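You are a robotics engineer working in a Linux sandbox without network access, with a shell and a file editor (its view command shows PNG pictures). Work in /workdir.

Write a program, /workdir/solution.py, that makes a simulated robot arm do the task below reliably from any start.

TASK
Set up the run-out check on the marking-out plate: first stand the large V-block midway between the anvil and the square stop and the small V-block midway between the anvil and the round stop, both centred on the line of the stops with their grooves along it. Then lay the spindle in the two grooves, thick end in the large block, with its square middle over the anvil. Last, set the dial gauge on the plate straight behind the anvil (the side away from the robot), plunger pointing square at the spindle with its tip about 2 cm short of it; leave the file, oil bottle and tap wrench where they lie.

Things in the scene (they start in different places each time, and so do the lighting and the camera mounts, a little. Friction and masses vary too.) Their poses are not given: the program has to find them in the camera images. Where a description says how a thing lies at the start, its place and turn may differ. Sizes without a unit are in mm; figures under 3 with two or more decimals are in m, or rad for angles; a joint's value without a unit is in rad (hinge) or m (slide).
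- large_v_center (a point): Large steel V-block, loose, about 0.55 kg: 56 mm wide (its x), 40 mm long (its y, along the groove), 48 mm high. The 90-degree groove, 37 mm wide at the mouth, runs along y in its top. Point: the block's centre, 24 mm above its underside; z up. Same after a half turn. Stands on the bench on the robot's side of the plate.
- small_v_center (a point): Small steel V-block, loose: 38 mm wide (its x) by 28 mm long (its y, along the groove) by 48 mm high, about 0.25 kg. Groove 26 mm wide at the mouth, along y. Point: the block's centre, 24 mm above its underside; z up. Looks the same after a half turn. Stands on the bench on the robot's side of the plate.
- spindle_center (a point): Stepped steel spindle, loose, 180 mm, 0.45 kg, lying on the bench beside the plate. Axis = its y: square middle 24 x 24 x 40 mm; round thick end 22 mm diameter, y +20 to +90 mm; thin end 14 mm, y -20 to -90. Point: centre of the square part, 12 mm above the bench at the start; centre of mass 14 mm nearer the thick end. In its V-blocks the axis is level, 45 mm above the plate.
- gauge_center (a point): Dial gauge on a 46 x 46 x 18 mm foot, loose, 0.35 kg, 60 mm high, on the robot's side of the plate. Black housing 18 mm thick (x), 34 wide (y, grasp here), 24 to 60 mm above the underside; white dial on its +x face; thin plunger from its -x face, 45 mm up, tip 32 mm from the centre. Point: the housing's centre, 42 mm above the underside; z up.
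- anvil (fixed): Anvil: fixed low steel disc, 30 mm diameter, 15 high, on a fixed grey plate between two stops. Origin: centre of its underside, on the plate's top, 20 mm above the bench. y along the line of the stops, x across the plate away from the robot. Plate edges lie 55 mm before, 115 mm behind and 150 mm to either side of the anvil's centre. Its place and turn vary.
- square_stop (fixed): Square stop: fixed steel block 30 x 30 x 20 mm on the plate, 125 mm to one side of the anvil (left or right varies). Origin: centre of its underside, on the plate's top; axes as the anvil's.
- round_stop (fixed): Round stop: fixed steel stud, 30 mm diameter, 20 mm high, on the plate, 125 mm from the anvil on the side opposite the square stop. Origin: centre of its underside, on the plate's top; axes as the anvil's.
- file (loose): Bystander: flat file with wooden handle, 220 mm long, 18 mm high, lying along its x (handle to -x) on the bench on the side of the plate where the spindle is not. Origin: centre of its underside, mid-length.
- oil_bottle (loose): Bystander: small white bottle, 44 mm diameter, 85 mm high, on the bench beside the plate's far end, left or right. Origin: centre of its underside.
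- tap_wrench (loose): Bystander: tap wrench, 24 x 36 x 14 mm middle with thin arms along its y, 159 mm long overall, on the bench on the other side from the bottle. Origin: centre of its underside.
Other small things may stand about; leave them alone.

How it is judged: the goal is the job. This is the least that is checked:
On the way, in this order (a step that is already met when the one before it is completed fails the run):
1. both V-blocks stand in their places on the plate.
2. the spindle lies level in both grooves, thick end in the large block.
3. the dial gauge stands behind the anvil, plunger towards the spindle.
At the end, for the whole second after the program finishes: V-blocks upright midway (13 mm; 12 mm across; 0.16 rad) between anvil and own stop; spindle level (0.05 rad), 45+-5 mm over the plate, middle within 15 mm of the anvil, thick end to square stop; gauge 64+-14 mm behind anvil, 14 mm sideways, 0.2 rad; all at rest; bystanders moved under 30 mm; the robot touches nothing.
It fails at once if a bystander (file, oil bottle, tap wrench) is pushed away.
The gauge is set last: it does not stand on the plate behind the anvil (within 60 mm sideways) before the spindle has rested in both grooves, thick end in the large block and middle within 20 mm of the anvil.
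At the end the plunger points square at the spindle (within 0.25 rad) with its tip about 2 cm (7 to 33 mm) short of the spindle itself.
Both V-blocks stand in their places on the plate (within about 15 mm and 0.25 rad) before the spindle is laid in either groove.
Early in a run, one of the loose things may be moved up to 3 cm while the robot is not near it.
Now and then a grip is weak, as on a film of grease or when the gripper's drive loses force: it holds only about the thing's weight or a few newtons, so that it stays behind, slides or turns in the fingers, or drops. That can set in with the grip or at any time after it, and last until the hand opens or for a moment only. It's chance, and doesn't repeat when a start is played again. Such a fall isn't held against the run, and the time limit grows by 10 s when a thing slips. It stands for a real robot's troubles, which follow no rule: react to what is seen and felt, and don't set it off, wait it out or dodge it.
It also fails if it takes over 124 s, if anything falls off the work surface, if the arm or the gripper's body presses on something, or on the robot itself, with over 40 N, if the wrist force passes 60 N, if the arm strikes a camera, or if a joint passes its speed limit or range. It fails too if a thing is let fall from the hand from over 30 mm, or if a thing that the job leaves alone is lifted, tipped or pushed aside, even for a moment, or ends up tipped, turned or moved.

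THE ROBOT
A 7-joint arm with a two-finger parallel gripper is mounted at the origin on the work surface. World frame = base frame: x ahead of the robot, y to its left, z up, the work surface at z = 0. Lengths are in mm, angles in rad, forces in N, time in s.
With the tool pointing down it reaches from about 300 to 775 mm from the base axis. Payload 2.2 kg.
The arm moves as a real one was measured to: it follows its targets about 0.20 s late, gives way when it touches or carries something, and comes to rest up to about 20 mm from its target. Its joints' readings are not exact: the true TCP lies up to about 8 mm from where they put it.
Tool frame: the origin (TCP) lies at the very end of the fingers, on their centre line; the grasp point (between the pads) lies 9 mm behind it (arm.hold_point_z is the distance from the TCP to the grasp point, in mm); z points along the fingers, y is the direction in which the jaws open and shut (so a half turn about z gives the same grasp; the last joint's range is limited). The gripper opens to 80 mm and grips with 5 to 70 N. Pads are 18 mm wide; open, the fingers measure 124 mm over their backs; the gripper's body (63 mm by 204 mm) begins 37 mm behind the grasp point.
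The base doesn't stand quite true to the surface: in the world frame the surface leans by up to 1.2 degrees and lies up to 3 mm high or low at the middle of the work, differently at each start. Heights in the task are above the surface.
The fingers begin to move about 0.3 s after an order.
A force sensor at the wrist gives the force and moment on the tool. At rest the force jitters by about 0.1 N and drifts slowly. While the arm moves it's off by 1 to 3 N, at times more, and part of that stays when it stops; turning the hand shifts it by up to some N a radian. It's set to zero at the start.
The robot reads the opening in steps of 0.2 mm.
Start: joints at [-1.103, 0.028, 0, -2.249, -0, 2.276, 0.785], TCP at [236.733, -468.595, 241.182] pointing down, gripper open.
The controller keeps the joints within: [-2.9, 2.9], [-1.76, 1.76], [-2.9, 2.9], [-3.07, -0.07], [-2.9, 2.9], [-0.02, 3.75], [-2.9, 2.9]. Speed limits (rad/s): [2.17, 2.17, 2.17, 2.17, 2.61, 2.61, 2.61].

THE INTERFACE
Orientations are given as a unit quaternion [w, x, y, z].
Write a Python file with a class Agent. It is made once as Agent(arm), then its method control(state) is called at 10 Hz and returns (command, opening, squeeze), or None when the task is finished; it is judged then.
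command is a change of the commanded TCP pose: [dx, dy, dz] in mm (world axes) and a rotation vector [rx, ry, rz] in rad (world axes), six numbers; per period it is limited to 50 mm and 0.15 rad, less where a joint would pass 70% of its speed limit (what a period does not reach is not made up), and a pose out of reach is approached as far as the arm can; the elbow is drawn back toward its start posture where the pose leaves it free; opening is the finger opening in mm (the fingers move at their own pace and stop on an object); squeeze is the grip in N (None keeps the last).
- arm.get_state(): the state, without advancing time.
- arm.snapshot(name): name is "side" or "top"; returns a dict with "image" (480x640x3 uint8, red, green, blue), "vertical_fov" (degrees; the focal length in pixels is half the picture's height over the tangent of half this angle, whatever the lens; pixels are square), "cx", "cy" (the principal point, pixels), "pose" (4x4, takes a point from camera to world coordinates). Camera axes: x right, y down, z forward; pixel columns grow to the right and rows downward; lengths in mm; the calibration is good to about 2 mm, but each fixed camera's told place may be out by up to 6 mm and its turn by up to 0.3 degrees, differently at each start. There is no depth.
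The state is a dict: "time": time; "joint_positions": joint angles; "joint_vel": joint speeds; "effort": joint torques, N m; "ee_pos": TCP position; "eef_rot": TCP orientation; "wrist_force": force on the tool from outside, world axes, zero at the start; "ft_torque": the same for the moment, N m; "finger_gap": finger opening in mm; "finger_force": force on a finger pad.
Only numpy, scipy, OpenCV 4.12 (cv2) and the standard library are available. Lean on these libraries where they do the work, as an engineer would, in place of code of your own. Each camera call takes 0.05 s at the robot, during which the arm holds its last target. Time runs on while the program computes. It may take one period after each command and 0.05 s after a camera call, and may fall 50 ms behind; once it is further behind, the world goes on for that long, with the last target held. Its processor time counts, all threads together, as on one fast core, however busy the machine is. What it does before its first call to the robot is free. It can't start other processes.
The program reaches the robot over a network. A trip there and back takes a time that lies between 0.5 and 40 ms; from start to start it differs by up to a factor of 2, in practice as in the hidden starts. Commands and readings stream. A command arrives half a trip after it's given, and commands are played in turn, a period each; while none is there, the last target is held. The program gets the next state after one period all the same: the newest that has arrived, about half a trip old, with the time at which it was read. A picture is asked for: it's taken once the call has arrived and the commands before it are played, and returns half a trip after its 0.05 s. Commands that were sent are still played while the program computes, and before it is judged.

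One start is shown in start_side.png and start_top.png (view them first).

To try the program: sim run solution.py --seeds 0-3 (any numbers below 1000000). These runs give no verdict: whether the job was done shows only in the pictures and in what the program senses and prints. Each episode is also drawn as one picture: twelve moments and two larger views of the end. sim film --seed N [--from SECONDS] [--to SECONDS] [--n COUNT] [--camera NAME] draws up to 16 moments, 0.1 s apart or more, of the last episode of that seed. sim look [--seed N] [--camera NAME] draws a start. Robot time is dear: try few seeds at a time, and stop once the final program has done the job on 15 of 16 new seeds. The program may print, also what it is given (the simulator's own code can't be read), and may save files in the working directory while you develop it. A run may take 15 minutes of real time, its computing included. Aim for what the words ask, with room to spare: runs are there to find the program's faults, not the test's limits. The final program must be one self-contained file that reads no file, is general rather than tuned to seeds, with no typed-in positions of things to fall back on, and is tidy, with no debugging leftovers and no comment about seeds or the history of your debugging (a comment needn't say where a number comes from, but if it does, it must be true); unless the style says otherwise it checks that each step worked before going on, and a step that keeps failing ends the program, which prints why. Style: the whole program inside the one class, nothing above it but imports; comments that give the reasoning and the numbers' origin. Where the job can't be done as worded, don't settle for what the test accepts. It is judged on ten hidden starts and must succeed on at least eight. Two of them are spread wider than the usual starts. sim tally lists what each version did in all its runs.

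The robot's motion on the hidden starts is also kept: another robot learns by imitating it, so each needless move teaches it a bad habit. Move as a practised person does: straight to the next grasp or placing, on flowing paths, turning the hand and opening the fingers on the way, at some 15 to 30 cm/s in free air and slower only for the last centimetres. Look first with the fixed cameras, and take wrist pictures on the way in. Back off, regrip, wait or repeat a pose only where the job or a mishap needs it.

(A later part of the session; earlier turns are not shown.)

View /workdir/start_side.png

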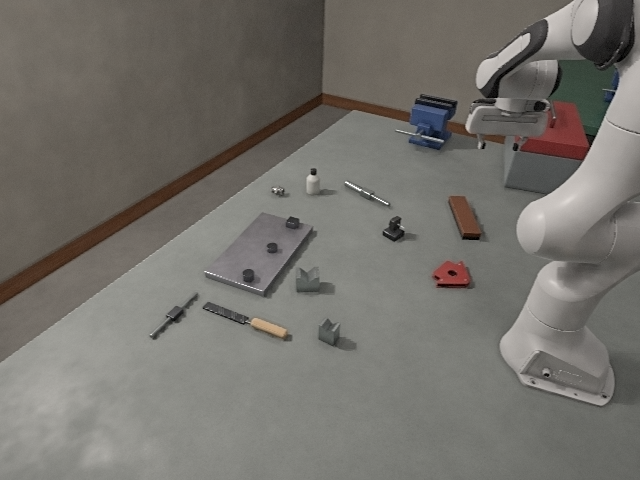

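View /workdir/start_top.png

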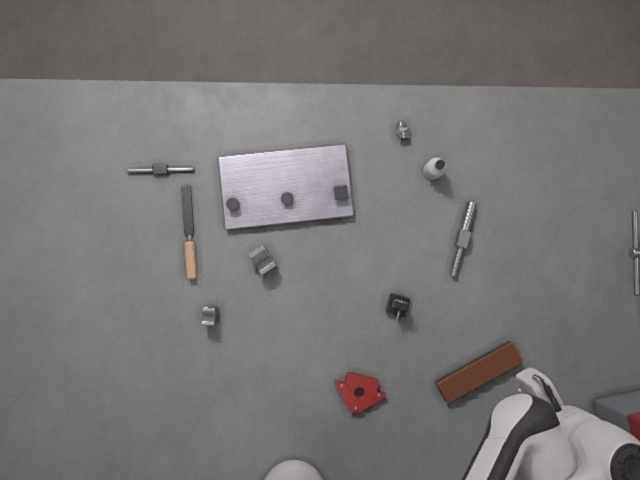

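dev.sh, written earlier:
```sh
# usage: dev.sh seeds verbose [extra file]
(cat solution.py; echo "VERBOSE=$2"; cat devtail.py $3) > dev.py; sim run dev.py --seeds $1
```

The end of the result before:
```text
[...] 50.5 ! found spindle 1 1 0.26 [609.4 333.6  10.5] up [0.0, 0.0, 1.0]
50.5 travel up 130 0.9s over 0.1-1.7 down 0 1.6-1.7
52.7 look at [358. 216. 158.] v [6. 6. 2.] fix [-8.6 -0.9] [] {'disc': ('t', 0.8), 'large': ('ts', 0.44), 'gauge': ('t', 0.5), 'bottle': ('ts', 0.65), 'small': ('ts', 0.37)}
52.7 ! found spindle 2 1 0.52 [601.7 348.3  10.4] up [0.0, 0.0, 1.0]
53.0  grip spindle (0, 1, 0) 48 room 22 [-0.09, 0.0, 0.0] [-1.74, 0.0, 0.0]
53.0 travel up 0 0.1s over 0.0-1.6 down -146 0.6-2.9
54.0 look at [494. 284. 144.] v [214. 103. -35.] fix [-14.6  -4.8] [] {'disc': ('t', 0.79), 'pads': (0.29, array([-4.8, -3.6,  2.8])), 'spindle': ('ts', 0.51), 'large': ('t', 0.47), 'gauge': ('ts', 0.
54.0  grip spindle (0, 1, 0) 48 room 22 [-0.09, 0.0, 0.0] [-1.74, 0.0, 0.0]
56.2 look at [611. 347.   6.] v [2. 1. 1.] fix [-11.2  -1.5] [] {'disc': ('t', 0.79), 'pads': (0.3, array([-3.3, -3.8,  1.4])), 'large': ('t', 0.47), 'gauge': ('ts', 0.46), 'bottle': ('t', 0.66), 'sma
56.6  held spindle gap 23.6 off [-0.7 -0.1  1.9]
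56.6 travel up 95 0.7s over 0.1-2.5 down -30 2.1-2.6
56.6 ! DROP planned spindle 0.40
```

```bash
cd /workdir && python3 - <<'E'
s=open('solution.py').read()
def rep(a,b):
    global s
    assert s.count(a)==1,a
    s=s.replace(a,b)
rep("""            for play in (24, 12):
                opening = min(80.0, width + play)
                room = self.clearance(self.placed(self.hand_points(opening), np.array([pick, place])), name).min()
""","""            end_room = self.clearance(self.placed(self.hand_points(self.release(width)), place[None]), name)[0]
            for play in (34, 24, 14):
                opening = min(80.0, width + play)
                room = min(end_room, self.clearance(self.placed(self.hand_points(opening), pick[None]), name)[0])
""")
rep("cost + (24 - play) / 12 + 0.6 * max(0, 7 - room)","cost + (34 - play) ** 2 / 300 + 0.5 * max(0, 8 - room)")
s=s.replace("self.opening = min(80.0, grip.width + 24)","self.opening = self.release(grip.width)")
rep("""    def fingers_stop""","""    @staticmethod
    def release(width):
        return min(80.0, width + 24)

    def fingers_stop""")
rep("""        over, down = self.travel(grip.pick, self.hand_points(grip.opening), slowness=2.5 if thing.handled else 1.25)
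""","""        over, down = self.travel(grip.pick, self.hand_points(grip.opening), plumb=28, slowness=2 if thing.handled else 1.25)
""")
rep('''skip=None, slowness=1.25):
        """Plan up, over and down: as low and with corners as round as keeps the points clear."""''','''skip=None, plumb=0, slowness=1.25):
        """Plan up, over and down: as low and with corners as round as keeps the points clear.
        The last `plumb` mm go straight down, which gives the arm's sideways lag time to die away."""''')
rep("""        return over, self.stroke(down, over.end - overlap(target, -down, t_down, -flat), t_down)
""","""        most = t_down * np.interp(1 - plumb / max(-down[2], 1), self.ease(u), u)
        return over, self.stroke(down, over.end - min(most, overlap(target, -down, t_down, -flat)), t_down)
""")
open('solution.py','w').write(s)
E
bash dev.sh 43-46 0 2>&1 | cut -c1-180 | grep -v letgo; python3 t2.py 27 28 29 30
```

```text
seed 43: ran (30.18 s, 0.99 s of it while the program computed)
  peaks (forces smoothed over 0.04 s; joint_speed as a share of its limit): {'wrist_N': 6.17, 'joint_speed': 0.54}
  printed:
    Done: blocks, spindle and gauge were each seen in place.
    LOG 29 slow steps [(0.0, 1.02)]
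    4.0 ! moved large [ -1.4 -19.4   0. ] ('ts', 0.51)
    8.5 down [ 0.5 -1.1  2.1] gap 55.7
    13.4 down [ 0.7 -1.7  1. ] gap 37.9
    20.3 down [0.3 1.  2.8] gap 23.8
    27.3 down [ 0.1 -0.5  0. ] gap 33.7
    END large [0.6 3.6] 0.00 | small [ 0.5 -1.8] 0.00 | spindle [1.4 0.9] 0.01 | gauge [ 0.6 -0.5] 0.00
seed 44: ran (28.32 s, 0.82 s of it while the program computed)
  peaks (forces smoothed over 0.04 s; joint_speed as a share of its limit): {'wrist_N': 6.84, 'joint_speed': 0.56}
  printed:
    Done: blocks, spindle and gauge were each seen in place.
    LOG 30 slow steps [(0.0, 0.85)]
    2.9 ! moved large [-21.9 -10.    0. ] ('ts', 0.51)
    7.1 down [ 0.4 -0.8  2.5] gap 55.9
    10.0 ! moved large [-3.8  1.9  0. ] ('t', 0.5)
    12.3 down [2.6 0.2 1.5] gap 37.9
    18.8 down [1.5 1.  0.7] gap 23.8
    25.4 down [ 2.3 -0.1  2.8] gap 33.7
    END large [-4.   1.9] -0.02 | small [-0.9 -1.1] -0.03 | spindle [1.1 0.3] -0.05 | gauge [-0.2 -0.5] 0.00
seed 45: ran (29.86 s, 0.88 s of it while the program computed)
  peaks (forces smoothed over 0.04 s; joint_speed as a share of its limit): {'wrist_N': 18.59, 'joint_speed': 0.68}
  printed:
    Done: blocks, spindle and gauge were each seen in place.
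    LOG 27 slow steps [(0.0, 0.86)]
    4.1 ! moved gauge [ -6.3 -27.    0. ] ('ts', 0.43)
    6.9 down [ 0.4 -1.   0.2] gap 55.7
    13.8 down [ 1.5 -0.3 -0.4] gap 37.7
    21.1 down [-0.2 -1.4  0.9] gap 23.8
    26.9 down [ 1.2 -0.2 -0.2] gap 33.7
    END large [-0.6 -0.5] 0.03 | small [2.1 1.3] 0.00 | spindle [-0.1 -1.3] 0.02 | gauge [ 1.9 -0.4] 0.00
seed 46: ran (28.98 s, 0.81 s of it while the program computed)
  peaks (forces smoothed over 0.04 s; joint_speed as a share of its limit): {'wrist_N': 14.71, 'joint_speed': 0.58}
  printed:
    Done: blocks, spindle and gauge were each seen in place.
    LOG 28 slow steps [(0.0, 0.86)]
    3.2 ! moved gauge [-4.9 15.4  0. ] ('ts', 0.51)
    7.3 down [-2.4  0.6  1.5] gap 55.9
    13.1 down [ 1.5  0.6 -0.4] gap 37.7
    20.2 down [ 0.7  1.4 -0.1] gap 23.8
    26.1 down [ 0.8 -0.3  0.9] gap 33.7
    END large [0.4 3.3] -0.01 | small [1.6 0.6] 0.00 | spindle [0.8 1.4] -0.03 | gauge [ 1.8 -0.3] 0.00
seed 43 drawn, picture: /workdir/pics/film_73_43.png
seed 44 drawn, picture: /workdir/pics/film_73_44.png
seed 45 drawn, picture: /workdir/pics/film_73_45.png
seed 46 drawn, picture: /workdir/pics/film_73_46.png
4 run
27 op80 jaw -4.8 (rad -7.0 tan -13.7 yaw 0.06) end -0.5
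   op72 jaw -3.4 (rad -3.4 tan -0.5 yaw 0.01) end  0.1
   op58 jaw  0.5 (rad -0.1 tan  0.6 yaw -0.00) end  0.0
   op68 jaw  0.8 (rad  0.1 tan -0.9 yaw -0.00) end  1.3
28 op80 jaw  1.0 (rad -1.7 tan -0.6 yaw 0.02) end  1.1
   op72 jaw -0.8 (rad  0.3 tan  2.1 yaw 0.00) end -2.1
   op58 jaw -0.7 (rad  0.0 tan -1.0 yaw 0.00) end  0.0
   op68 jaw  2.0 (rad -2.4 tan  2.9 yaw -0.01) end  1.3
29 op80 jaw -1.7 (rad -1.6 tan  0.5 yaw -0.01) end -1.5
   op72 jaw  1.6 (rad  1.7 tan  0.5 yaw -0.03) end -1.6
   op58 jaw  0.7 (rad -3.8 tan  2.9 yaw -0.01) end  0.6
   op68 jaw  6.5 (rad  3.0 tan  6.5 yaw -0.04) end  1.2
30 op80 jaw -1.5 (rad -1.6 tan -0.6 yaw -0.00) end -1.9
   op72 jaw -2.2 (rad -2.5 tan -0.4 yaw 0.02) end  0.8
   op58 jaw -0.5 (rad -4.2 tan  2.9 yaw -0.00) end -0.2
   op68 jaw  2.5 (rad -2.3 tan  1.9 yaw -0.00) end -0.1
```

```bash
cd /workdir && python3 lg.py 27 1.9 4.6 | cut -c1-170; python3 lg.py 27 0 0 x | sed -n '2,9p' | cut -c1-150; python3 - <<'E'
import pickle,numpy as np
np.set_printoptions(suppress=True,precision=1,linewidth=200,floatmode='fixed')
for k in (27,28,29,30):
    log=pickle.load(open('log/r%03d.pkl'%k,'rb'))[0]
    print(k,[('%.1f'%l[0]['time'],l[0]['wrist_force'],l[4]) for l in log if np.linalg.norm(l[0]['wrist_force'])>7.5])
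E
```

```text
2.03 [ 377.0 -331.4  226.8] -1.74 ref [ 29.5  38.9 -33.6] trim [-0.3 -0.7 -0.2] F [ 0.8 -0.4  0.4] M [ 13 -11  -1] op 80 gap 79.9 ff 0.0 cpu 0.04
2.18 [ 392.1 -317.2  216.5] -1.82 ref [ 30.5  41.2 -45.3] trim [-0.3 -0.8 -0.1] F [0.5 0.1 0.9] M [ 9 -7  0] op 80 gap 79.9 ff 0.0 cpu 0.00
2.28 [ 404.5 -306.7  202.5] -1.91 ref [ 30.6  43.5 -56.0] trim [-0.4 -0.9 -0.1] F [-0.9 -0.7  1.1] M [-4  0 -4] op 80 gap 79.9 ff 0.0 cpu 0.00
2.38 [ 417.7 -294.1  181.7] -1.99 ref [ 26.0  40.0 -60.7] trim [-0.4 -1.1  0.0] F [-0.2 -1.1  0.9] M [-3 -5 -5] op 80 gap 79.9 ff 0.0 cpu 0.00
2.48 [ 429.8 -279.2  155.6] -2.05 ref [ 18.9  30.4 -59.3] trim [-0.7 -1.5  0.3] F [ 0.5 -0.5 -0.6] M [ 3 -7 -4] op 80 gap 79.9 ff 0.0 cpu 0.00
2.58 [ 438.7 -266.3  128.5] -2.09 ref [ 12.1  19.8 -54.6] trim [-0.9 -2.0  0.7] F [ 0.3  0.6 -0.8] M [ 10 -13  -4] op 80 gap 79.9 ff 0.0 cpu 0.00
2.68 [ 442.4 -258.7  102.9] -2.12 ref [  8.6  12.6 -47.6] trim [-1.4 -2.6  1.4] F [-0.0  1.2 -0.5] M [  4 -12  -2] op 80 gap 79.9 ff 0.0 cpu 0.00
2.78 [ 442.0 -255.7   80.5] -2.14 ref [  9.0   9.5 -39.0] trim [-2.1 -3.3  2.2] F [ 0.6  0.5 -0.2] M [ 1 -7 -2] op 80 gap 79.9 ff 0.0 cpu 0.00
2.88 [ 439.8 -254.9   62.4] -2.15 ref [ 11.2   8.8 -29.7] trim [-3.3 -4.2  3.2] F [-0.4 -0.4 -0.8] M [-2 -2 -2] op 80 gap 79.9 ff 0.0 cpu 0.00
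2.98 [ 438.4 -254.8   49.5] -2.16 ref [ 12.7   8.7 -21.0] trim [-5.0 -5.3  4.7] F [-0.7 -0.3 -0.8] M [-3 -1 -2] op 80 gap 79.9 ff 0.0 cpu 0.00
3.08 [ 438.5 -254.5   41.8] -2.17 ref [ 12.6   8.4 -14.3] trim [-7.2 -6.8  6.6] F [-0.2 -0.6 -0.6] M [-4 -3 -1] op 80 gap 79.9 ff 0.0 cpu 0.00
3.18 [ 440.0 -253.9   38.3] -2.18 ref [ 11.1   7.7 -10.8] trim [-9.0 -8.1  8.7] F [-0.6 -0.4 -0.2] M [-1 -3  0] op 80 gap 79.9 ff 0.0 cpu 0.00
3.28 [ 442.2 -252.8   37.3] -2.18 ref [ 8.9  6.7 -9.8] trim [-10.3  -9.1  10.5] F [-0.1 -0.4 -0.2] M [ 0 -3 -3] op 80 gap 79.9 ff 0.0 cpu 0.00
3.38 [ 444.5 -251.5   36.9] -2.19 ref [ 6.6  5.4 -9.4] trim [-11.2  -9.9  12.1] F [ 0.4 -0.6 -0.0] M [ 0 -2 -3] op 80 gap 79.9 ff 0.0 cpu 0.00
3.48 [ 446.4 -250.2   36.1] -2.20 ref [ 4.7  4.0 -8.6] trim [-11.9 -10.5  13.5] F [-0.1 -0.1  0.1] M [ 1 -4 -3] op 80 gap 79.9 ff 0.0 cpu 0.00
3.58 [ 447.6 -249.2   34.6] -2.20 ref [ 3.5  3.0 -7.1] trim [-12.5 -11.0  14.8] F [-0.1 -0.5  0.1] M [ 0 -6  0] op 80 gap 79.9 ff 0.0 cpu 0.00
3.68 [ 448.3 -248.6   32.9] -2.20 ref [ 2.8  2.5 -5.4] trim [-13.0 -11.4  15.6] F [ 0.3 -0.1  0.3] M [-1 -3 -1] op 80 gap 79.9 ff 0.0 cpu 0.00
3.78 [ 448.7 -248.4   31.3] -2.21 ref [ 2.3  2.2 -3.7] trim [-13.0 -11.4  15.6] F [ 0.4 -0.4 -0.0] M [ 0 -3 -1] op 0 gap 79.9 ff 0.0 cpu 0.00
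3.88 [ 449.4 -248.1   29.3] -2.21 ref [ 1.6  1.9 -1.7] trim [-13.0 -11.4  15.6] F [-0.1 -0.3 -0.2] M [ 1 -4 -2] op 0 gap 79.9 ff 0.0 cpu 0.01
4.04 [ 448.9 -247.2   28.6] -2.22 ref [ 2.2  1.0 -1.1] trim [-13.0 -11.4  15.6] F [ 0.1 -0.4  0.1] M [-1 -4 -1] op 0 gap 79.9 ff 0.0 cpu 0.03
4.19 [ 449.0 -247.2   28.6] -2.22 ref [ 2.0  1.0 -1.1] trim [-13.0 -11.4  15.6] F [ 0.1 -0.4  0.1] M [-3 -3 -1] op 0 gap 73.0 ff 0.0 cpu 0.00
4.29 [ 449.1 -247.2   28.6] -2.22 ref [ 1.9  1.1 -1.1] trim [-13.0 -11.4  15.6] F [-0.3 -0.1  0.1] M [ 0 -3 -2] op 0 gap 63.5 ff 0.0 cpu 0.00
4.39 [ 449.2 -247.2   28.6] -2.22 ref [ 1.8  1.1 -1.1] trim [-13.0 -11.4  15.6] F [-1.1  0.0  1.0] M [ 5 14  2] op 0 gap 55.7 ff 50.0 cpu 0.00
4.49 [ 449.3 -247.3   28.6] -2.22 ref [ 1.8  1.1 -1.1] trim [-13.2 -12.0  16.0] F [-1.5  0.0  2.7] M [ 8 23  0] op 0 gap 55.7 ff 49.9 cpu 0.01
4.59 [ 449.4 -247.3   28.6] -2.23 ref [1.7 1.1 1.3] trim [-13.4 -12.5  16.1] F [-1.7 -0.2  1.9] M [ 7 26  0] op 0 gap 55.7 ff 50.0 cpu 0.00
0.1 survey {'plate': ([657.0, -100.0], 0.13), 'spindle': ([524.0, 265.0], -1.46), 'large': ([452.0, -247.0], 2.49), 'gauge': ([466.0, 49.0], -0.35), '
0.1  grip large (0, 1, 1) 80.0 room 26 [-2.23, 0.0, 0.0] [-1.44, 0.0, 0.0]
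0.1 travel up 0 0.1s over 0.0-1.8 down -210 0.7-2.2
2.1 look at [ 377. -331.  227.] v [171. 170. -76.] fix [6. 1.] [2.1] {'disc': ('t', 0.83), 'pads': (0.5, array([-1. , -0.2,  2.1])), 'spindle': ('ts',
2.1  grip large (0, 1, 1) 80.0 room 26 [-2.23, 0.0, 0.0] [-1.44, 0.0, 0.0]
4.1 look at [ 449. -247.   29.] v [ 2.  0. -2.] fix [5.  1.9] [] {'disc': ('t', 0.93), 'spindle': ('ts', 0.49), 'gauge': ('ts', 0.43), 'bottle': ('ts'
4.1 ! moved gauge [ -6.3 -27.    0. ] ('ts', 0.43)
4.5  held large gap 55.7 off [-1.8 -1.1  1.1]
27 [('4.9', array([-0.9, -0.6, -8.0]), 0.0), ('17.3', array([-3.3, -0.8, 10.2]), 0.0)]
28 [('16.0', array([-8.4,  6.1, 22.4]), 0.0)]
29 []
30 []
```

```bash
cd /workdir && python3 lg.py 28 15.0 16.6 | cut -c1-170; python3 lg.py 27 16.9 17.6 | cut -c1-170; python3 - <<'E'
import pickle,numpy as np
np.set_printoptions(suppress=True,precision=2,linewidth=200,floatmode='fixed')
for k in (11,12,13,14,15,16,27,28,29,30):
    log=pickle.load(open('log/r%03d.pkl'%k,'rb'))[0]
    V=np.array([l[0]['joint_vel'] for l in log]); T=np.array([l[3] for l in log])
    print(k,abs(V).max(0)/np.array([2.17]*4+[2.61]*3),abs(T).max(0))
E
```

```text
15.08 [ 498.9 -220.0   96.9] 0.67 ref [-12.4 -39.5  -3.1] trim [ 5.8  0.5 -2.7] F [ 0.5 -0.7 -0.2] M [ 3 -3  0] op 58 gap 58.0 ff 0.0 cpu 0.00
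15.18 [ 488.4 -244.1   97.8] 0.56 ref [ -7.3 -28.7  -7.3] trim [ 5.8  0.5 -2.6] F [-1.0 -0.7  0.1] M [-6  8 -2] op 58 gap 58.0 ff 0.0 cpu 0.00
15.28 [ 480.2 -263.4   97.3] 0.47 ref [ -2.7 -18.0 -16.3] trim [ 5.7  0.5 -2.5] F [-1.3 -0.7  0.2] M [-9  8 -2] op 58 gap 58.0 ff 0.0 cpu 0.00
15.38 [ 475.2 -276.3   93.0] 0.42 ref [  0.3  -9.7 -27.2] trim [ 5.5  0.5 -2.3] F [ 0.1 -1.2  0.5] M [-4  7 -2] op 58 gap 58.0 ff 0.0 cpu 0.00
15.48 [ 472.8 -284.9   83.0] 0.39 ref [  2.0  -2.6 -35.4] trim [ 5.2  0.5 -1.9] F [ 0.1 -2.0  0.7] M [-6  4 -2] op 58 gap 58.0 ff 0.0 cpu 0.00
15.58 [ 472.0 -288.6   67.1] 0.37 ref [  2.8   1.0 -36.9] trim [ 5.0  0.4 -1.5] F [-0.6 -1.8 -0.2] M [-2  4 -2] op 58 gap 58.0 ff 0.0 cpu 0.00
15.68 [ 471.9 -288.8   47.6] 0.36 ref [  2.9   1.2 -30.7] trim [ 4.8  0.4 -1.3] F [-0.3 -1.4 -0.1] M [ 0  2 -1] op 58 gap 58.0 ff 0.0 cpu 0.00
15.78 [ 471.9 -287.8   28.9] 0.36 ref [  2.8   0.2 -19.0] trim [ 4.6  0.5 -1.2] F [-0.3 -1.1 -1.2] M [ 1  3 -1] op 58 gap 58.0 ff 0.0 cpu 0.00
15.88 [ 472.0 -287.0   14.7] 0.36 ref [ 2.8 -0.6 -6.4] trim [ 4.2  0.7 -1.4] F [-0.6 -0.4 -0.8] M [2 1 0] op 58 gap 58.0 ff 0.0 cpu 0.00
15.98 [ 472.4 -286.9    7.3] 0.36 ref [0.0 0.0 0.0] trim [ 4.2  0.7 -1.4] F [-8.4  6.1 22.4] M [ 55 157 -19] op 0 gap 58.0 ff 13.7 cpu 0.00
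16.08 [ 474.9 -288.3    9.0] 0.35 ref [-2.5  1.4 -1.7] trim [ 4.2  0.7 -1.4] F [ 0.3 -0.3 -0.2] M [2 0 0] op 0 gap 58.0 ff 0.0 cpu 0.01
16.24 [ 476.5 -287.6    9.0] 0.35 ref [-4.1  0.8 -1.8] trim [ 4.2  0.7 -1.4] F [-0.1 -0.3 -0.0] M [ 2  3 -1] op 0 gap 58.0 ff 0.0 cpu 0.03
16.39 [ 476.6 -287.4    9.0] 0.35 ref [-4.2  0.6 -1.8] trim [ 4.2  0.7 -1.4] F [-0.3 -0.3 -0.2] M [ 3  2 -1] op 0 gap 51.1 ff 0.0 cpu 0.00
16.49 [ 476.8 -287.1    9.0] 0.35 ref [-4.3  0.2 -1.7] trim [ 4.2  0.7 -1.4] F [-0.2 -0.1  0.1] M [2 2 0] op 0 gap 41.3 ff 0.0 cpu 0.00
16.59 [ 476.8 -286.8    8.8] 0.35 ref [-4.4 -0.1 -1.5] trim [ 4.2  0.7 -1.4] F [-0.1 -0.1 -0.2] M [ 3  0 -1] op 0 gap 31.4 ff 0.0 cpu 0.00
16.93 [529.5 265.8  67.7] 0.10 ref [  4.5   0.6 -34.7] trim [-15.9 -14.4  14.5] F [-0.1  0.4  0.7] M [7 0 0] op 58 gap 58.0 ff 0.0 cpu 0.00
17.02 [530.2 266.2  50.1] 0.10 ref [  3.8   0.2 -31.8] trim [-16.2 -14.5  14.7] F [-0.2 -0.5  0.7] M [ 5 -1  1] op 58 gap 58.0 ff 0.0 cpu 0.00
17.12 [530.4 265.7  31.0] 0.11 ref [  3.6   0.7 -21.8] trim [-16.4 -14.6  14.7] F [-0.2 -0.6 -0.6] M [ 4 -2  0] op 58 gap 58.0 ff 0.0 cpu 0.00
17.23 [530.4 265.1  14.9] 0.11 ref [ 3.6  1.3 -8.8] trim [-16.9 -14.8  14.4] F [-0.6  0.4 -0.9] M [ 4 -1  1] op 58 gap 58.0 ff 0.0 cpu 0.00
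17.32 [530.7 265.0   5.2] 0.11 ref [0.0 0.0 0.0] trim [-16.9 -14.8  14.4] F [-3.3 -0.8 10.2] M [-50  62  -5] op 0 gap 58.0 ff 7.1 cpu 0.00
17.43 [533.4 266.5   7.2] 0.12 ref [-2.6 -1.6 -1.9] trim [-16.9 -14.8  14.4] F [0.3 0.9 0.3] M [ 8 -7  2] op 0 gap 58.0 ff 0.0 cpu 0.01
17.57 [532.1 265.8   6.7] 0.12 ref [-1.3 -0.8 -1.5] trim [-16.9 -14.8  14.4] F [-0.3  0.5  0.0] M [ 7 -2  1] op 0 gap 58.0 ff 0.0 cpu 0.02
11 [0.22 0.42 0.13 0.61 0.08 0.30 0.46] [7.80 3.29 5.46 0.03 0.02 0.01]
12 [0.37 0.48 0.41 0.52 0.57 0.29 0.63] [11.39  7.22  2.99  0.05  0.02  0.02]
13 [0.28 0.39 0.23 0.56 0.32 0.27 0.62] [5.94 5.03 4.55 0.02 0.02 0.02]
14 [0.22 0.40 0.18 0.60 0.19 0.33 0.60] [15.08  7.70 11.37  0.04  0.01  0.01]
15 [0.27 0.42 0.14 0.51 0.17 0.24 0.65] [13.01  5.73  5.02  0.06  0.02  0.01]
16 [0.27 0.34 0.17 0.53 0.19 0.28 0.63] [3.92 6.45 3.73 0.05 0.02 0.01]
27 [0.23 0.37 0.16 0.57 0.13 0.30 0.67] [17.14 16.22 16.15  0.08  0.03  0.01]
28 [0.30 0.37 0.15 0.53 0.20 0.34 0.58] [8.17 3.72 3.75 0.03 0.02 0.01]
29 [0.20 0.31 0.22 0.52 0.14 0.28 0.52] [17.41  5.68  5.04  0.07  0.01  0.01]
30 [0.19 0.36 0.20 0.53 0.22 0.27 0.56] [3.24 3.76 4.87 0.02 0.02 0.01]
```

```bash
cd /workdir && python3 - <<'E'
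import pickle,numpy as np
np.set_printoptions(suppress=True,precision=2,linewidth=200,floatmode='fixed')
def elbow(p):
    s2=(np.hypot(*p[:2])-88)**2+(p[2]+219-333)**2; return np.arccos((s2-327**2-393**2)/(2*327*393))
def j7(p): return np.arctan2(p[1],p[0])-p[3]
for k in (12,14,15,27,29,30):
    log,_,_,X=pickle.load(open('log/r%03d.pkl'%k,'rb')); tr=X['track']; print(k)
    for a,b in zip(tr,tr[1:]):
        p,q=a[2],b[2]; e=abs(elbow(p)-elbow(q)); j=abs(j7(p)-j7(q))
        if e>.135 or j>.165: print('  %.1f elbow %.3f j7 %.3f step %.0f yaw %.3f'%(b[0],e,j,np.linalg.norm((q-p)[:3]),abs(q-p)[3]))
    print('  trim',[('%.0f'%l[0]['time'],l[3][:3].round().astype(int).tolist()) for l in log[::22]])
E
```

```text
12
  14.7 elbow 0.002 j7 0.166 step 25 yaw 0.124
  14.8 elbow 0.002 j7 0.173 step 27 yaw 0.129
  14.8 elbow 0.007 j7 0.175 step 27 yaw 0.130
  15.0 elbow 0.018 j7 0.251 step 39 yaw 0.187
  15.2 elbow 0.026 j7 0.233 step 36 yaw 0.174
  21.5 elbow 0.058 j7 0.166 step 27 yaw 0.126
  21.6 elbow 0.055 j7 0.174 step 28 yaw 0.130
  21.7 elbow 0.076 j7 0.273 step 43 yaw 0.201
  21.9 elbow 0.055 j7 0.236 step 36 yaw 0.170
  trim [('0', [0, 0, 0]), ('3', [0, -1, 0]), ('6', [1, -2, 0]), ('8', [0, -2, -2]), ('10', [-1, 0, -1]), ('13', [1, 0, -2]), ('15', [1, 2, -2]), ('17', [1, 7, -1]), ('19', [2, 6, -1]), ('22', [2, 6, -2]), ('24', [8, -2, -1]), ('26', [9, -2, -2])]
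14
  19.5 elbow 0.140 j7 0.029 step 27 yaw 0.037
  23.0 elbow 0.012 j7 0.165 step 23 yaw 0.128
  23.1 elbow 0.016 j7 0.168 step 24 yaw 0.130
  29.6 elbow 0.136 j7 0.010 step 32 yaw 0.004
  trim [('0', [0, 0, 0]), ('3', [0, -1, 0]), ('5', [0, -1, -2]), ('8', [-1, -2, -4]), ('10', [-2, -1, -3]), ('12', [-1, 0, -3]), ('15', [0, -1, -1]), ('17', [0, 0, -2]), ('20', [-1, -3, -5]), ('22', [14, 5, -10]), ('24', [12, 6, -8]), ('27', [13, 5, -6]), ('29', [11, 6, -5]), ('31', [4, 8, -7])]
15
  7.4 elbow 0.182 j7 0.149 step 49 yaw 0.176
  7.5 elbow 0.169 j7 0.147 step 50 yaw 0.179
  16.5 elbow 0.005 j7 0.168 step 27 yaw 0.122
  16.6 elbow 0.011 j7 0.176 step 29 yaw 0.128
  16.7 elbow 0.017 j7 0.178 step 29 yaw 0.130
  16.8 elbow 0.022 j7 0.173 step 29 yaw 0.127
  trim [('0', [0, 0, 0]), ('3', [-1, 1, -1]), ('6', [0, 0, -3]), ('8', [3, -1, -3]), ('10', [13, -3, -4]), ('13', [12, -4, -4]), ('15', [10, -3, -3]), ('17', [12, -6, -3]), ('20', [12, -4, -4]), ('22', [8, -6, -2]), ('24', [9, -5, -3]), ('27', [13, -5, 0])]
27
  1.6 elbow 0.013 j7 0.171 step 30 yaw 0.111
  1.7 elbow 0.010 j7 0.180 step 32 yaw 0.116
  1.8 elbow 0.007 j7 0.180 step 33 yaw 0.116
  1.9 elbow 0.006 j7 0.250 step 49 yaw 0.161
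  2.1 elbow 0.006 j7 0.200 step 47 yaw 0.132
  19.1 elbow 0.008 j7 0.168 step 29 yaw 0.121
  19.2 elbow 0.014 j7 0.176 step 30 yaw 0.127
  19.3 elbow 0.021 j7 0.179 step 31 yaw 0.130
  19.4 elbow 0.026 j7 0.177 step 30 yaw 0.129
  19.5 elbow 0.031 j7 0.169 step 29 yaw 0.124
  22.3 elbow 0.145 j7 0.158 step 43 yaw 0.193
  22.4 elbow 0.136 j7 0.155 step 43 yaw 0.195
  trim [('0', [0, 0, 0]), ('3', [-9, -8, 9]), ('5', [-13, -14, 15]), ('8', [-15, -14, 13]), ('10', [-17, -15, 15]), ('12', [-15, -15, 13]), ('15', [-14, -14, 12]), ('17', [-16, -14, 15]), ('19', [-14, -13, 14]), ('22', [-16, -14, 13]), ('24', [-13, -15, 15]), ('26', [-12, -14, 12])]
29
  9.7 elbow 0.174 j7 0.140 step 49 yaw 0.182
  9.8 elbow 0.148 j7 0.127 step 47 yaw 0.173
  21.8 elbow 0.130 j7 0.236 step 49 yaw 0.176
  21.9 elbow 0.101 j7 0.210 step 42 yaw 0.150
  trim [('0', [0, 0, 0]), ('3', [0, -1, 0]), ('6', [-1, -2, -1]), ('8', [1, 0, -2]), ('10', [2, -2, -3]), ('13', [5, -3, -4]), ('15', [8, -5, -3]), ('17', [4, -6, -3]), ('20', [7, -4, -4]), ('22', [8, -4, -4]), ('24', [15, 2, -3]), ('27', [16, 2, -4])]
30
  8.2 elbow 0.143 j7 0.121 step 48 yaw 0.068
  20.0 elbow 0.051 j7 0.172 step 17 yaw 0.153
  20.1 elbow 0.055 j7 0.197 step 19 yaw 0.175
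  trim [('0', [0, 0, 0]), ('3', [0, -1, 0]), ('5', [1, 0, -2]), ('8', [0, 0, -3]), ('10', [-1, -3, -2]), ('12', [0, -3, -3]), ('15', [0, -3, -2]), ('17', [2, -2, -4]), ('19', [1, -2, -4]), ('22', [1, 0, -1]), ('24', [1, -2, -4]), ('26', [2, -2, -5])]
```

```bash
cd /workdir && python3 - <<'E'
s=open('solution.py').read()
def rep(a,b):
    global s
    assert s.count(a)==1,a
    s=s.replace(a,b)
rep("""            # A long pause for thought must not make the path jump.
            self.clock += min(state["time"] - self.state["time"], 0.12)
""","")
rep("""    def control(self, state):
        self.read(state)
""","""    def control(self, state):
        # Paths run on a clock of periods, so that time spent on pictures is not made up in a jump.
        self.clock += 0.1
        self.read(state)
""")
rep("""        t_up, t_over, t_down = self.duration(up), self.duration(flat), slowness * self.duration(down)
""","""        t_up, t_down = self.duration(up), slowness * self.duration(down)
        # The last joint also undoes the base's turn; the controller cuts it off at 1.83 rad/s.
        t_over = max(self.duration(flat), 1.875 * abs(self.last_joint(target) - self.last_joint(start)) / 1.6)
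""")
rep("""0.1 * (6 - depth))
                    for y in (10, 0, -8) for depth in (6, 2, -2)],""","""0.1 * (3 - depth))
                    for y in (10, 0, -8) for depth in (3, -1)],""")
rep("# Spindle: on the square, 10 mm toward the centre of mass; other places only if crowded.","# Spindle: on the square, 10 mm toward the centre of mass, with the fingertips 9 mm off the\n    # bench, as the hand's height can be out by 5 mm; other places only if crowded.")
open('solution.py','w').write(s)
E
bash dev.sh 47-50 0 2>&1 | cut -c1-180 | grep -v letgo; python3 t2.py 31 32 33 34; cat > t3.py <<'E'
import pickle,numpy as np,sys
np.set_printoptions(suppress=True,precision=1,linewidth=200,floatmode='fixed')
for k in map(int,sys.argv[1:]):
    log=pickle.load(open('log/r%03d.pkl'%k,'rb'))[0]; T=np.array([l[3] for l in log])
    print(k,abs(T).max(0)[:3],[('%.1f'%l[0]['time'],l[0]['wrist_force'],l[4]) for l in log if np.linalg.norm(l[0]['wrist_force'])>8.5])
E
python3 t3.py 31 32 33 34
```

```text
seed 47: ran (36.46 s, 1.13 s of it while the program computed)
  peaks (forces smoothed over 0.04 s; joint_speed as a share of its limit): {'wrist_N': 6.94, 'joint_speed': 0.56}
  printed:
    small: it slipped out of the fingers; looking again.
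    Done: blocks, spindle and gauge were each seen in place.
    LOG 34 slow steps [(0.0, 0.78), (14.9, 0.19)]
    3.8 ! moved gauge [-11.2  13.5   0. ] ('s', 0.47)
    8.0 down [1.5 0.1 0.9] gap 55.7
    12.1 ! it slipped out of the fingers [-124.8  -60.9   13.9] gap 29.8
    13.3 ! found small 1 1 0.47 [ 418.7 -136.2   23.8] up [0.0, 0.0, 1.0]
    14.9 ! found small 2 1 0.48 [ 418.8 -135.3   23.8] up [0.0, 0.0, 1.0]
    19.7 down [ 1.3  0.4 -1.3] gap 37.7
    27.6 down [ 0.1 -1.   3.1] gap 23.8
    33.6 down [ 2.  -0.1 -0.2] gap 33.7
    END large [4.  1.2] 0.02 | small [2.2 0.8] -0.05 | spindle [2.8 1.5] 0.00 | gauge [5.1 0.2] 0.00
seed 48: ran (32.59 s, 0.78 s of it while the program computed)
  peaks (forces smoothed over 0.04 s; joint_speed as a share of its limit): {'wrist_N': 7.41, 'joint_speed': 0.59}
  printed:
    Done: blocks, spindle and gauge were each seen in place.
    LOG 31 slow steps [(0.0, 0.78)]
    6.2 ! moved small [10.7  7.5  0. ] ('t', 0.45)
    9.5 down [-0.5 -1.4 -1.8] gap 55.7
    15.4 down [1.4 0.5 2.3] gap 37.7
    23.1 down [ 2.4  0.9 -1.1] gap 23.8
    29.7 down [ 2.1 -0.7 -0. ] gap 33.7
    END large [-0.8  2. ] -0.07 | small [-1.5 -2.2] 0.07 | spindle [2.8 3.5] -0.02 | gauge [ 0.9 -0.9] 0.00
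seed 49: ran (36.5 s, 1.18 s of it while the program computed)
  peaks (forces smoothed over 0.04 s; joint_speed as a share of its limit): {'wrist_N': 7.11, 'joint_speed': 0.6}
  printed:
    large: it slipped out of the fingers; looking again.
    Done: blocks, spindle and gauge were each seen in place.
    LOG 33 slow steps [(0.0, 0.79), (8.7, 0.24)]
    3.4 ! moved gauge [-17.1  -2.6   0. ] ('s', 0.52)
    6.1 ! it slipped out of the fingers [-111.8 -129.3   19.1] gap 37.0
    7.5 ! found large 1 1 0.45 [526.8  48.4  23.3] up [0.0, 0.0, 1.0]
    8.8 ! found large 2 1 0.45 [527.7  48.4  23.3] up [0.0, 0.0, 1.0]
    13.2 down [-2.7  2.   0.9] gap 55.7
    18.5 down [3.8 0.2 0.5] gap 37.7
    26.6 down [ 1.8 -1.5  0.9] gap 23.8
    33.6 down [1.2 0.4 0.5] gap 34.0
    END large [-0.8  1.6] 0.02 | small [3.8 0. ] 0.00 | spindle [ 2.9 -1.6] 0.04 | gauge [2.7 0.3] 0.00
seed 50: ran (31.68 s, 0.9 s of it while the program computed)
  peaks (forces smoothed over 0.04 s; joint_speed as a share of its limit): {'wrist_N': 7.67, 'joint_speed': 0.59}
  printed:
    Done: blocks, spindle and gauge were each seen in place.
    LOG 32 slow steps [(0.0, 0.74)]
    3.0 ! moved large [-17.5  -1.4   0. ] ('ts', 0.48)
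    7.7 down [ 0.9 -1.1  0.5] gap 55.7
    14.1 down [0.5 0.1 1.2] gap 37.7
    21.6 down [ 0.4 -0.4  3. ] gap 23.6
    28.8 down [ 1.7 -0.1 -0.3] gap 33.7
    END large [ 0.8 -1.3] 0.00 | small [ 0.8 -0.6] -0.02 | spindle [0.7 0.6] 0.06 | gauge [ 2.4 -0.4] 0.00
seed 47 drawn, picture: /workdir/pics/film_77_47.png
seed 48 drawn, picture: /workdir/pics/film_77_48.png
seed 49 drawn, picture: /workdir/pics/film_77_49.png
seed 50 drawn, picture: /workdir/pics/film_77_50.png
4 run
31 op80 jaw  1.4 (rad -3.2 tan  0.1 yaw 0.01) end  0.6
   op72 jaw  2.4 (rad -2.1 tan -1.7 yaw 0.00) end  0.2
   op58 jaw -0.6 (rad -1.0 tan  1.8 yaw -0.01) end  0.0
   op68 jaw  0.2 (rad -3.4 tan  0.6 yaw -0.01) end -0.4
32 op80 jaw -1.4 (rad -1.3 tan -0.6 yaw -0.00) end  2.0
   op72 jaw -0.8 (rad -1.3 tan -1.3 yaw 0.01) end -1.8
   op58 jaw  1.4 (rad -1.7 tan  0.4 yaw 0.00) end -0.7
   op68 jaw -0.9 (rad -2.9 tan -0.2 yaw 0.00) end -0.0
33 op80 jaw -1.3 (rad -1.9 tan  0.3 yaw -0.00) end -0.4
   op80 jaw  1.0 (rad  1.1 tan  0.3 yaw -0.01) end  1.5
   op72 jaw -2.9 (rad -3.6 tan  4.1 yaw -0.02) end -0.4
   op58 jaw -2.2 (rad -3.5 tan  1.6 yaw -0.02) end  0.8
   op68 jaw  3.0 (rad -2.4 tan  2.1 yaw -0.01) end  0.5
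34 op80 jaw -1.7 (rad -1.8 tan -0.1 yaw -0.01) end -1.5
   op72 jaw -2.7 (rad -2.7 tan  0.1 yaw 0.00) end -0.2
   op72 jaw  1.2 (rad  1.2 tan -0.1 yaw 0.01) end  1.3
   op58 jaw -1.1 (rad -4.1 tan  0.1 yaw -0.00) end -0.8
   op68 jaw -0.2 (rad -2.5 tan -0.4 yaw 0.01) end -0.9
31 [2.6 1.8 4.8] [('18.7', array([-7.8, -5.0, 10.8]), 0.0)]
32 [2.7 3.3 4.2] []
33 [4.9 3.5 4.2] []
34 [2.8 4.3 4.4] []
```

```bash
cd /workdir && python3 lg.py 31 18.2 19.5 | cut -c1-170; cat off.py | head -30
```

```text
18.27 [593.1 373.0  48.7] 2.94 ref [  5.1   0.3 -32.4] trim [-0.8 -0.3 -1.9] F [-1.0  0.3  0.4] M [ 1 -2 -3] op 58 gap 58.0 ff 0.0 cpu 0.00
18.38 [593.6 371.7  29.1] 2.94 ref [  4.5   1.6 -23.6] trim [-1.1 -0.5 -2.0] F [-0.1 -0.2 -0.5] M [-1 -2  0] op 58 gap 58.0 ff 0.0 cpu 0.00
18.48 [594.2 370.3  12.0] 2.95 ref [  4.0   3.0 -11.0] trim [-1.6 -1.0 -2.3] F [-0.2 -0.1 -0.5] M [-2 -3 -1] op 58 gap 58.0 ff 0.0 cpu 0.00
18.57 [594.8 369.5   1.0] 2.95 ref [ 3.4  3.7 -0.5] trim [-2.1 -1.7 -2.9] F [-1.0  0.1 -0.9] M [-2 -2  0] op 58 gap 58.0 ff 0.0 cpu 0.00
18.68 [595.8 369.7  -2.7] 2.96 ref [0.0 0.0 0.0] trim [-2.1 -1.7 -2.9] F [-7.8 -5.0 10.8] M [-77 161  18] op 0 gap 58.0 ff 6.8 cpu 0.00
18.77 [598.4 371.5  -0.3] 2.96 ref [-2.6 -1.8 -2.3] trim [-2.1 -1.7 -2.9] F [-0.5 -0.1  0.1] M [-1 -1  0] op 0 gap 58.0 ff 0.0 cpu 0.01
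18.93 [597.1 365.4  -0.9] 2.96 ref [-1.3  4.4 -1.7] trim [-2.1 -1.7 -2.9] F [-0.5 -0.0 -0.1] M [ 0 -3 -1] op 0 gap 58.0 ff 0.0 cpu 0.04
19.08 [597.0 365.1  -1.3] 2.96 ref [-1.2  4.7 -1.4] trim [-2.1 -1.7 -2.9] F [-0.7 -0.1 -0.2] M [ 1  2 -1] op 0 gap 51.1 ff 0.0 cpu 0.00
19.18 [596.9 364.9  -1.5] 2.96 ref [-1.1  4.8 -1.1] trim [-2.1 -1.7 -2.9] F [-0.5  0.1 -0.1] M [ 0  1 -2] op 0 gap 41.3 ff 0.0 cpu 0.00
19.28 [596.8 365.2  -1.7] 2.96 ref [-1.0  4.5 -1.0] trim [-2.1 -1.7 -2.9] F [-0.1  0.7  0.4] M [13 -7  0] op 0 gap 31.4 ff 0.3 cpu 0.00
19.38 [596.7 365.7  -1.8] 2.96 ref [-0.9  4.1 -0.9] trim [-2.1 -1.7 -2.9] F [-1.4 -0.5  2.5] M [-7 23 -1] op 0 gap 23.8 ff 49.9 cpu 0.00
19.48 [596.9 365.7  -1.8] 2.96 ref [-1.0  4.0 -0.9] trim [-1.3 -1.3 -2.6] F [-1.6 -0.5  2.6] M [-6 23  0] op 0 gap 23.8 ff 49.9 cpu 0.01
import pickle,numpy as np,time,glob,sys
from solution import Agent
class Arm:
    def snapshot(s,n): return s.d[n]
    def get_state(s): return s.d['st']
arm=Arm(); A=Agent(arm); np.set_printoptions(suppress=True,precision=2,linewidth=200)
for k in range(40):
    arm.d=pickle.load(open('data/s%03d.pkl'%k,'rb')); A.things={}; A.side_fix=np.zeros(6); A.read(arm.d['st']); t=time.process_time(); A.survey(); t=time.process_time()-t
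    s='%d %.2fs thick %.1f bottle %d'%(k,t,A.things['spindle'].rot[0,1],'bottle' in A.things)
    for n in A.ORDER:
        goal=A.goal(n); g=A.choose_grip(n,goal); s+=' | %s %s op%d room %.0f'%(n[:2],g.way,g.opening,g.room); A.things[n].pos,A.things[n].rot=goal.pos,goal.rot
    print(s,'reach %.0f'%np.hypot(*g.place[:2]))
```

```bash
cd /workdir && cat > t4.py <<'E'
import pickle,numpy as np
from solution import Agent
class Arm:
    def snapshot(s,n): return s.d[n]
    def get_state(s): return s.d['st']
arm=Arm(); A=Agent(arm); np.set_printoptions(suppress=True,precision=1,linewidth=200); R=[]
for k in range(40):
    arm.d=pickle.load(open('data/s%03d.pkl'%k,'rb')); A.things={}; A.side_fix=np.zeros(6); A.read(arm.d['st']); A.survey()
    f=A.things['spindle']; r=[]
    for V in ([A.views[0]],[A.views[1]],A.views):
        r.append(next((v for v in np.arange(-3,8,.1) if A.thick_end_ahead(V,f,-v) is not f.rot),8))
    R.append(r); assert len(A.clearings)>=1
print(np.sort(np.array(R),0).T)
E
python3 t4.py; python3 off.py | awk '{print}' | grep -E "room (-|[0-7] )" 
```

```text
[[0.7 0.7 0.8 0.8 1.  1.  1.1 1.1 1.2 1.2 1.2 1.2 1.3 1.3 1.3 1.3 1.3 1.4 1.4 1.5 1.5 1.5 1.6 1.6 1.6 1.6 1.7 1.7 1.7 1.7 1.7 1.8 1.8 1.8 1.9 1.9 1.9 1.9 2.  2.2]
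 [0.3 0.4 0.6 0.6 0.6 0.7 0.7 0.8 0.8 0.8 0.8 0.8 0.9 0.9 0.9 0.9 0.9 0.9 0.9 1.  1.  1.  1.1 1.1 1.1 1.2 1.2 1.2 1.2 1.3 1.3 1.3 1.3 1.3 1.4 1.5 1.5 1.6 1.6 1.6]
 [0.9 1.4 1.4 1.7 1.8 1.8 1.8 1.9 2.  2.  2.  2.1 2.2 2.2 2.2 2.3 2.3 2.3 2.4 2.4 2.5 2.5 2.5 2.5 2.6 2.6 2.7 2.8 2.8 2.8 3.  3.  3.  3.1 3.1 3.1 3.2 3.3 3.3 3.4]]
```

```bash
cd /workdir && cat > t4.py <<'E'
import pickle,numpy as np
from solution import Agent
class Arm:
    def snapshot(s,n): return s.d[n]
    def get_state(s): return s.d['st']
arm=Arm(); A=Agent(arm); np.set_printoptions(suppress=True,precision=2,linewidth=200); R=[]
for k in range(40):
    arm.d=pickle.load(open('data/s%03d.pkl'%k,'rb')); A.things={}; A.side_fix=np.zeros(6); A.read(arm.d['st']); A.survey()
    p=A.things['plate']; r=[*p.pos[:2],np.arctan2(p.rot[1,0],p.rot[0,0])]+[np.hypot(*A.things[n].pos[:2]) for n in A.ORDER]+[A.things['spindle'].pos[1]]; j=[]
    for n in A.ORDER:
        goal=A.goal(n); g=A.choose_grip(n,goal); A.things[n].pos,A.things[n].rot=goal.pos,goal.rot; j+=[abs(A.last_joint(g.pick)),abs(A.last_joint(g.place))]; A.halt(g.place)
    R.append(r+[np.hypot(*g.place[:2]),max(j)]); A.state=None
R=np.array(R); print(np.percentile(R,[0,10,50,90,100],axis=0)); print(R[:,-2].argsort()[-4:],np.sort(R[:,-2])[-4:])
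E
python3 t4.py
```

```text
[[ 558.5  -107.6    -0.2   413.58  418.72  552.12  431.74 -427.69  622.26    1.5 ]
 [ 592.24  -74.2    -0.18  428.22  432.05  580.84  437.85 -381.15  655.84    2.25]
 [ 661.7   -14.25   -0.07  489.32  476.77  634.06  480.19 -294.5   726.43    2.58]
 [ 693.54   78.15    0.11  535.28  551.98  702.09  554.97  384.83  758.15    2.74]
 [ 701.5   111.      0.18  608.75  575.46  715.22  577.99  423.34  768.65    2.75]]
[25 20 32  2] [758.99 759.04 761.86 768.65]
```

```bash
cd /workdir && python3 - <<'E'
s=open('solution.py').read()
def rep(a,b):
    global s
    assert s.count(a)==1,a
    s=s.replace(a,b)
rep("0.1 * (3 - depth))\n                    for y in (10, 0, -8) for depth in (3, -1)],","0.1 * (2 - depth))\n                    for y in (10, 0, -8) for depth in (2, -2)],")
rep("fingertips 9 mm off the\n    # bench, as the hand's height can be out by 5 mm;","fingertips 10 mm off the\n    # bench, as the hand's height can be out by 6 mm;")
rep("self.thick_end_ahead(views, fit, fit.rot[:, 1] @ thing.rot[:, 1])","self.thick_end_ahead(views, fit, 2 * fit.rot[:, 1] @ thing.rot[:, 1])")
rep("""                self.accept(thing, self.find(name, self.views[1:], 1, upright=True), self.MATCH + 0.12)
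""","""                # One view must fit well, unless it shows that the thing just stayed where it was grasped.
                fit = self.find(name, self.views[1:], 1, upright=True)
                stayed = np.linalg.norm(fit.pos - thing.grasped_at) < 4
                self.accept(thing, fit, self.MATCH + (-0.06 if stayed else 0.12))
""")
rep("""        hand = self.hand_rot(self.pose)
        inside =""","""        thing.grasped_at, hand = thing.pos, self.hand_rot(self.pose)
        inside =""")
rep("lost=False, unseen=False, handled=False)","grasped_at=np.full(3, np.inf), lost=False, unseen=False, handled=False)")
rep("""            inward[axis] = 0
""","""            # Near full stretch they also point a little outward, which keeps the elbow bent.
            radius = np.hypot(*aim.pos[:2])
            inward += 2 * max(0, radius - self.EASY_REACH) / 219 * (aim.pos[:2] / radius) @ aim.rot[:2]
            inward[axis] = 0
""")
rep("""    CREEP = 25.0 ""","""    EASY_REACH = 750.0  # with the hand straight down, the arm reaches about 775
    CREEP = 25.0 """)
rep("""    # The dark disc on top of the wrist, measured in the pictures: its radius, and its centre's
    # distance behind the TCP, outward from the tool's axis and to the left of it.
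""","""    # The dark disc on top of the wrist. Its radius and distance behind the TCP are measured in the
    # pictures; its offsets from the tool's axis are set by where placed parts were seen to land.
""")
rep("# edge scores: true fits were mostly 0.4 to 0.7, false ones up to about 0.35","# edge score: in both views a true fit is mostly 0.4 to 0.7, a false one less")
rep('''"""The limits are about two thirds of the task's, which leaves room for the cameras' error."""''','''"""Across the plate and in yaw the limits lie inside the task's 12 mm and 0.16 rad. Height
        and level follow from a thing being seated, and only have to tell that from lying askew."""''')
rep("""        earlier = self.ORDER[:self.ORDER.index(step)]
""","""        # Nothing is lifted until the steps before it have been seen done; the blocks are one step.
        earlier = self.ORDER[:self.ORDER.index(step)]
""")
rep("""        self.things = {}
        self.side_fix""","""        # Per thing: pos, rot, lost (its place is not known), unseen (set down, not yet seen there).
        self.things = {}
        self.side_fix""")
open('solution.py','w').write(s)
E
awk 'length>120{print FILENAME":"FNR": "length}' solution.py; python3 -m pyflakes solution.py 2>&1 | head; sed -n 108,300p solution.py
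```

```text
solution.py:223: 124
solution.py:596: 122
solution.py:627: 121
solution.py:777: 122
solution.py:831: 122
solution.py:948: 126
solution.py:1054: 121
            return None
        except RuntimeError as reason:
            print(f"Stopped: {reason}.")
            return None
        return self.command(), self.opening, self.squeeze

    # ------------------------------------------------------------------ the job

    def run(self):
        """Always work on the first step that is not met, so that a mishap simply repeats a step."""
        self.survey()
        attempts = dict.fromkeys(self.ORDER, 0)
        while True:
            if any(thing.lost for thing in self.things.values()):
                yield from self.search()
            name = self.next_step()
            if name is None:
                yield from self.final_check()
                if self.next_step() is None:
                    print("Done: blocks, spindle and gauge were each seen in place.")
                    return
                continue
            attempts[name] += 1
            if attempts[name] > self.ATTEMPTS:
                raise RuntimeError(f"{name} is not in place after {self.ATTEMPTS} attempts")
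            # After a mishap a later part may lie on the plate; it goes back to where it came from.
            for later in self.ORDER[max(2, self.ORDER.index(name) + 1):]:
                if self.on_plate(self.things[later].pos) and name != "spindle":
                    yield from self.transfer(later, self.things[later].home, name)
                    break
            else:
                yield from self.transfer(name, self.goal(name), name)

    def next_step(self):
        return next((name for name in self.ORDER if not self.in_place(name)), None)

    def goal(self, name):
        """Blocks: half of 125 mm to the stop. Spindle: on the line through the two grooves as they
        were seen. Gauge: 12 (half the square) + 20 (gap) + 32 (plunger) behind that line."""
        plate = self.things["plate"]
        if name in ("large", "small"):
            side = self.square_side if name == "large" else -self.square_side
            return self.resting(name, plate.pos + plate.rot[:, 1] * 62.5 * side, plate.rot)
        large, small = self.things["large"].pos, self.things["small"].pos
        across = plate.rot[:, 0]
        middle = plate.pos + across * (((large + small) / 2 - plate.pos) @ across)
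        if name == "gauge":
            return self.resting(name, middle + 64 * across, plate.rot)
        rot = self.yawed(np.arctan2(small[0] - large[0], large[1] - small[1]))[0]
        return Record(pos=middle + [0, 0, 45], rot=rot)

    def in_place(self, name):
        """Across the plate and in yaw the limits lie inside the task's 12 mm and 0.16 rad. Height
        and level follow from a thing being seated, and only have to tell that from lying askew."""
        thing, goal = self.things[name], self.goal(name)
        if thing.lost:
            return False
        turn = goal.rot.T @ thing.rot
        yaw = abs(np.arctan2(turn[0, 1], turn[1, 1]))
        if name in ("large", "small"):
            yaw = min(yaw, np.pi - yaw)
        level = abs(turn[2, 1]) < 0.06 if name == "spindle" else turn[2, 2] > 0.99
        off = abs(goal.rot.T @ (thing.pos - goal.pos))
        return bool(level and yaw < 0.12 and np.all(off < (10, 11, 6)))

    def toppled(self, name):
        return name != "spindle" and self.things[name].rot[2, 2] < 0.7

    def transfer(self, name, goal, step):
        thing = self.things[name]
        grip = yield from self.approach(name, goal, step)
        if grip is None:
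            return
        # The fingers take half a second to close: time enough to check the earlier steps.
        self.opening, self.trim_gain = 0.0, np.zeros(6)
        yield
        yield from self.look(skip=name)
        yield from self.fingers_stop()
        if abs(self.state["finger_gap"] - grip.width) > 4:
            yield from self.let_go(name, grip, f"the fingers closed to {self.state['finger_gap']:.0f} mm")
            return
        # Nothing is lifted until the steps before it have been seen done; the blocks are one step.
        earlier = self.ORDER[:self.ORDER.index(step)]
        if self.next_step() != step or (step != "small" and any(self.things[n].unseen for n in earlier)):
            for other in earlier:
                self.things[other].lost |= self.things[other].unseen
            yield from self.let_go(name, grip, "an earlier step needs another look")
            return
        # The jaws have centred the thing; across them it stays where it was seen.
        thing.grasped_at, hand = thing.pos, self.hand_rot(self.pose)
        inside = hand.T @ (thing.pos - self.pose[:3]) * [1, 0, 1]
        target = np.r_[grip.goal.pos - self.hand_rot(grip.place) @ inside, grip.place[3:]]
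        held = np.vstack([self.hand_points(grip.width), self.body_points(name) @ grip.in_hand.T + inside])
        self.load, unloaded = self.WEIGHT[name], self.trim[2]
        outcome = yield from self.carry(name, grip, target, held)
        self.load, self.squeeze = 0.0, self.SQUEEZE
        thing.pos = self.pose[:3] + self.hand_rot(self.pose) @ inside
        if outcome:
            self.trim[2] = unloaded
            thing.rot = self.yawed(self.pose[3] - grip.pick[3])[0] @ thing.rot
            thing.pos = self.resting(name, thing.pos, thing.rot).pos
            yield from self.let_go(name, grip, outcome)
            return
        thing.lost = self.toppled(name)     # after righting, see how it stands before going on
        thing.pos[2], thing.rot, thing.unseen = grip.goal.pos[2], grip.goal.rot, True
        self.opening = self.release(grip.width)
        yield
        yield from self.look(skip=name)
        yield from self.fingers_open(grip.width)

    def approach(self, name, goal, step):
        """Bring the open fingers round the thing. Returns the grip, or None if that went wrong."""
        thing = self.things[name]
        grip = self.choose_grip(name, goal)
        # What has been in the hand before may lie askew, so the hand comes down on it more gently.
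        over, down = self.travel(grip.pick, self.hand_points(grip.opening), plumb=28, slowness=2 if thing.handled else 1.25)
        thing.handled = True
        looked = np.hypot(*(self.reference() - grip.pick)[:2]) < 150    # then the last look will do
        self.trim_gain = np.ones(6)
        while not self.arrived(down, 2.5):
            if self.clock > over.start:
                self.opening = grip.opening
            # The last look, as late as leaves time to swerve: the thing may have been moved.
            if not looked and np.hypot(*(self.reference() - grip.pick)[:2]) < 150:
                looked, was = True, thing.pos
                yield from self.look()
                if self.next_step() != step or any(t.lost for t in self.things.values()):
                    self.halt(self.reference())
                    return None
                old, grip = grip, self.choose_grip(name, goal, grip if np.linalg.norm(thing.pos - was) < 5 else None)
                change = grip.pick - old.pick
                swerve = self.stroke(change, self.clock, max(self.duration(change), over.end - self.clock))
                delay = max(0.0, swerve.end - over.end) if grip.way != old.way or np.linalg.norm(change[:2]) > 5 else 0
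                if down.start > self.clock:
                    down.start, down.end = down.start + delay, down.end + delay
            if self.push()[2] > 8 or np.linalg.norm(self.push()) > 15:
                self.halt(self.pose)
                if self.pose[2] - grip.pick[2] < 5:     # the fingertips met the bench: deep enough
                    break
                yield from self.let_go(name, grip, "the hand met something on the way in")
                return None
            yield
        return grip

    def carry(self, name, grip, target, held, bumps=0):
        """Carry the thing to its place and feel it down. Returns what went wrong, or None."""
        # The free move ends 8 mm high; the creep overlaps its tail, so the hand never stops between.
        over, down = self.travel(target + [0, 0, 8, 0, 0, 0], held, skip=name)
        self.trim_gain = np.ones(6)
        forces = []
        while True:
            yield
            if self.state["finger_gap"] < grip.width - 5:
                self.halt(self.reference())
                return "it slipped out of the fingers"
            height = self.pose[2] - target[2]
            if self.clock < down.start + 0.2 or len(forces) < 5:
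                forces.append(self.state["wrist_force"][2])
                hanging = np.median(forces[-5:])
                if np.linalg.norm(self.push()) > 20 and self.clock > over.start + 0.2:
                    # It hangs lower than thought. Letting go here would drop it, so go on higher up.
                    if bumps == 2:
                        raise RuntimeError(f"{name} keeps meeting something on its way")
                    self.halt(self.pose)
                    return (yield from self.carry(name, grip, target, np.vstack([held, held + (0, 0, 25)]), bumps + 1))
                continue
            # Touch-down: the weight comes off the wrist. 3.5 N is above the sensor's wander, but
            # higher up the hand's own acceleration can feign that much, so there it takes 10 N.
            support = self.state["wrist_force"][2] - hanging
            if name == "spindle" and 7 < height < 30 and 3.5 < support < 10:
                # One end is down early, so it has turned in the fingers or met a groove's flank:
                # a light grip lets it swing level while it is lowered.
                self.squeeze = 10.0
            elif support > (3.5 if height < 12 else 10):
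                break
            if self.reference()[2] < target[2] - 24:
                if height > 10:
                    raise RuntimeError(f"the arm cannot reach the place for {name}")
                self.halt(self.pose)
                return "no support was felt under it"
            if self.clock > down.end - 0.15:
                self.trim_gain[2] = 0
                self.origin[2] -= 0.1 * self.CREEP
        self.halt(self.pose)
        return f"it touched down {height:.0f} mm too high" if height > 14 else None

    def let_go(self, name, grip, reason):
        """After a mishap: open, back out along the fingers and have the thing looked for."""
        print(f"{name}: {reason}; looking again.")
        self.things[name].lost = True
        self.opening = self.release(grip.width)
        yield from self.fingers_open(grip.width)
```

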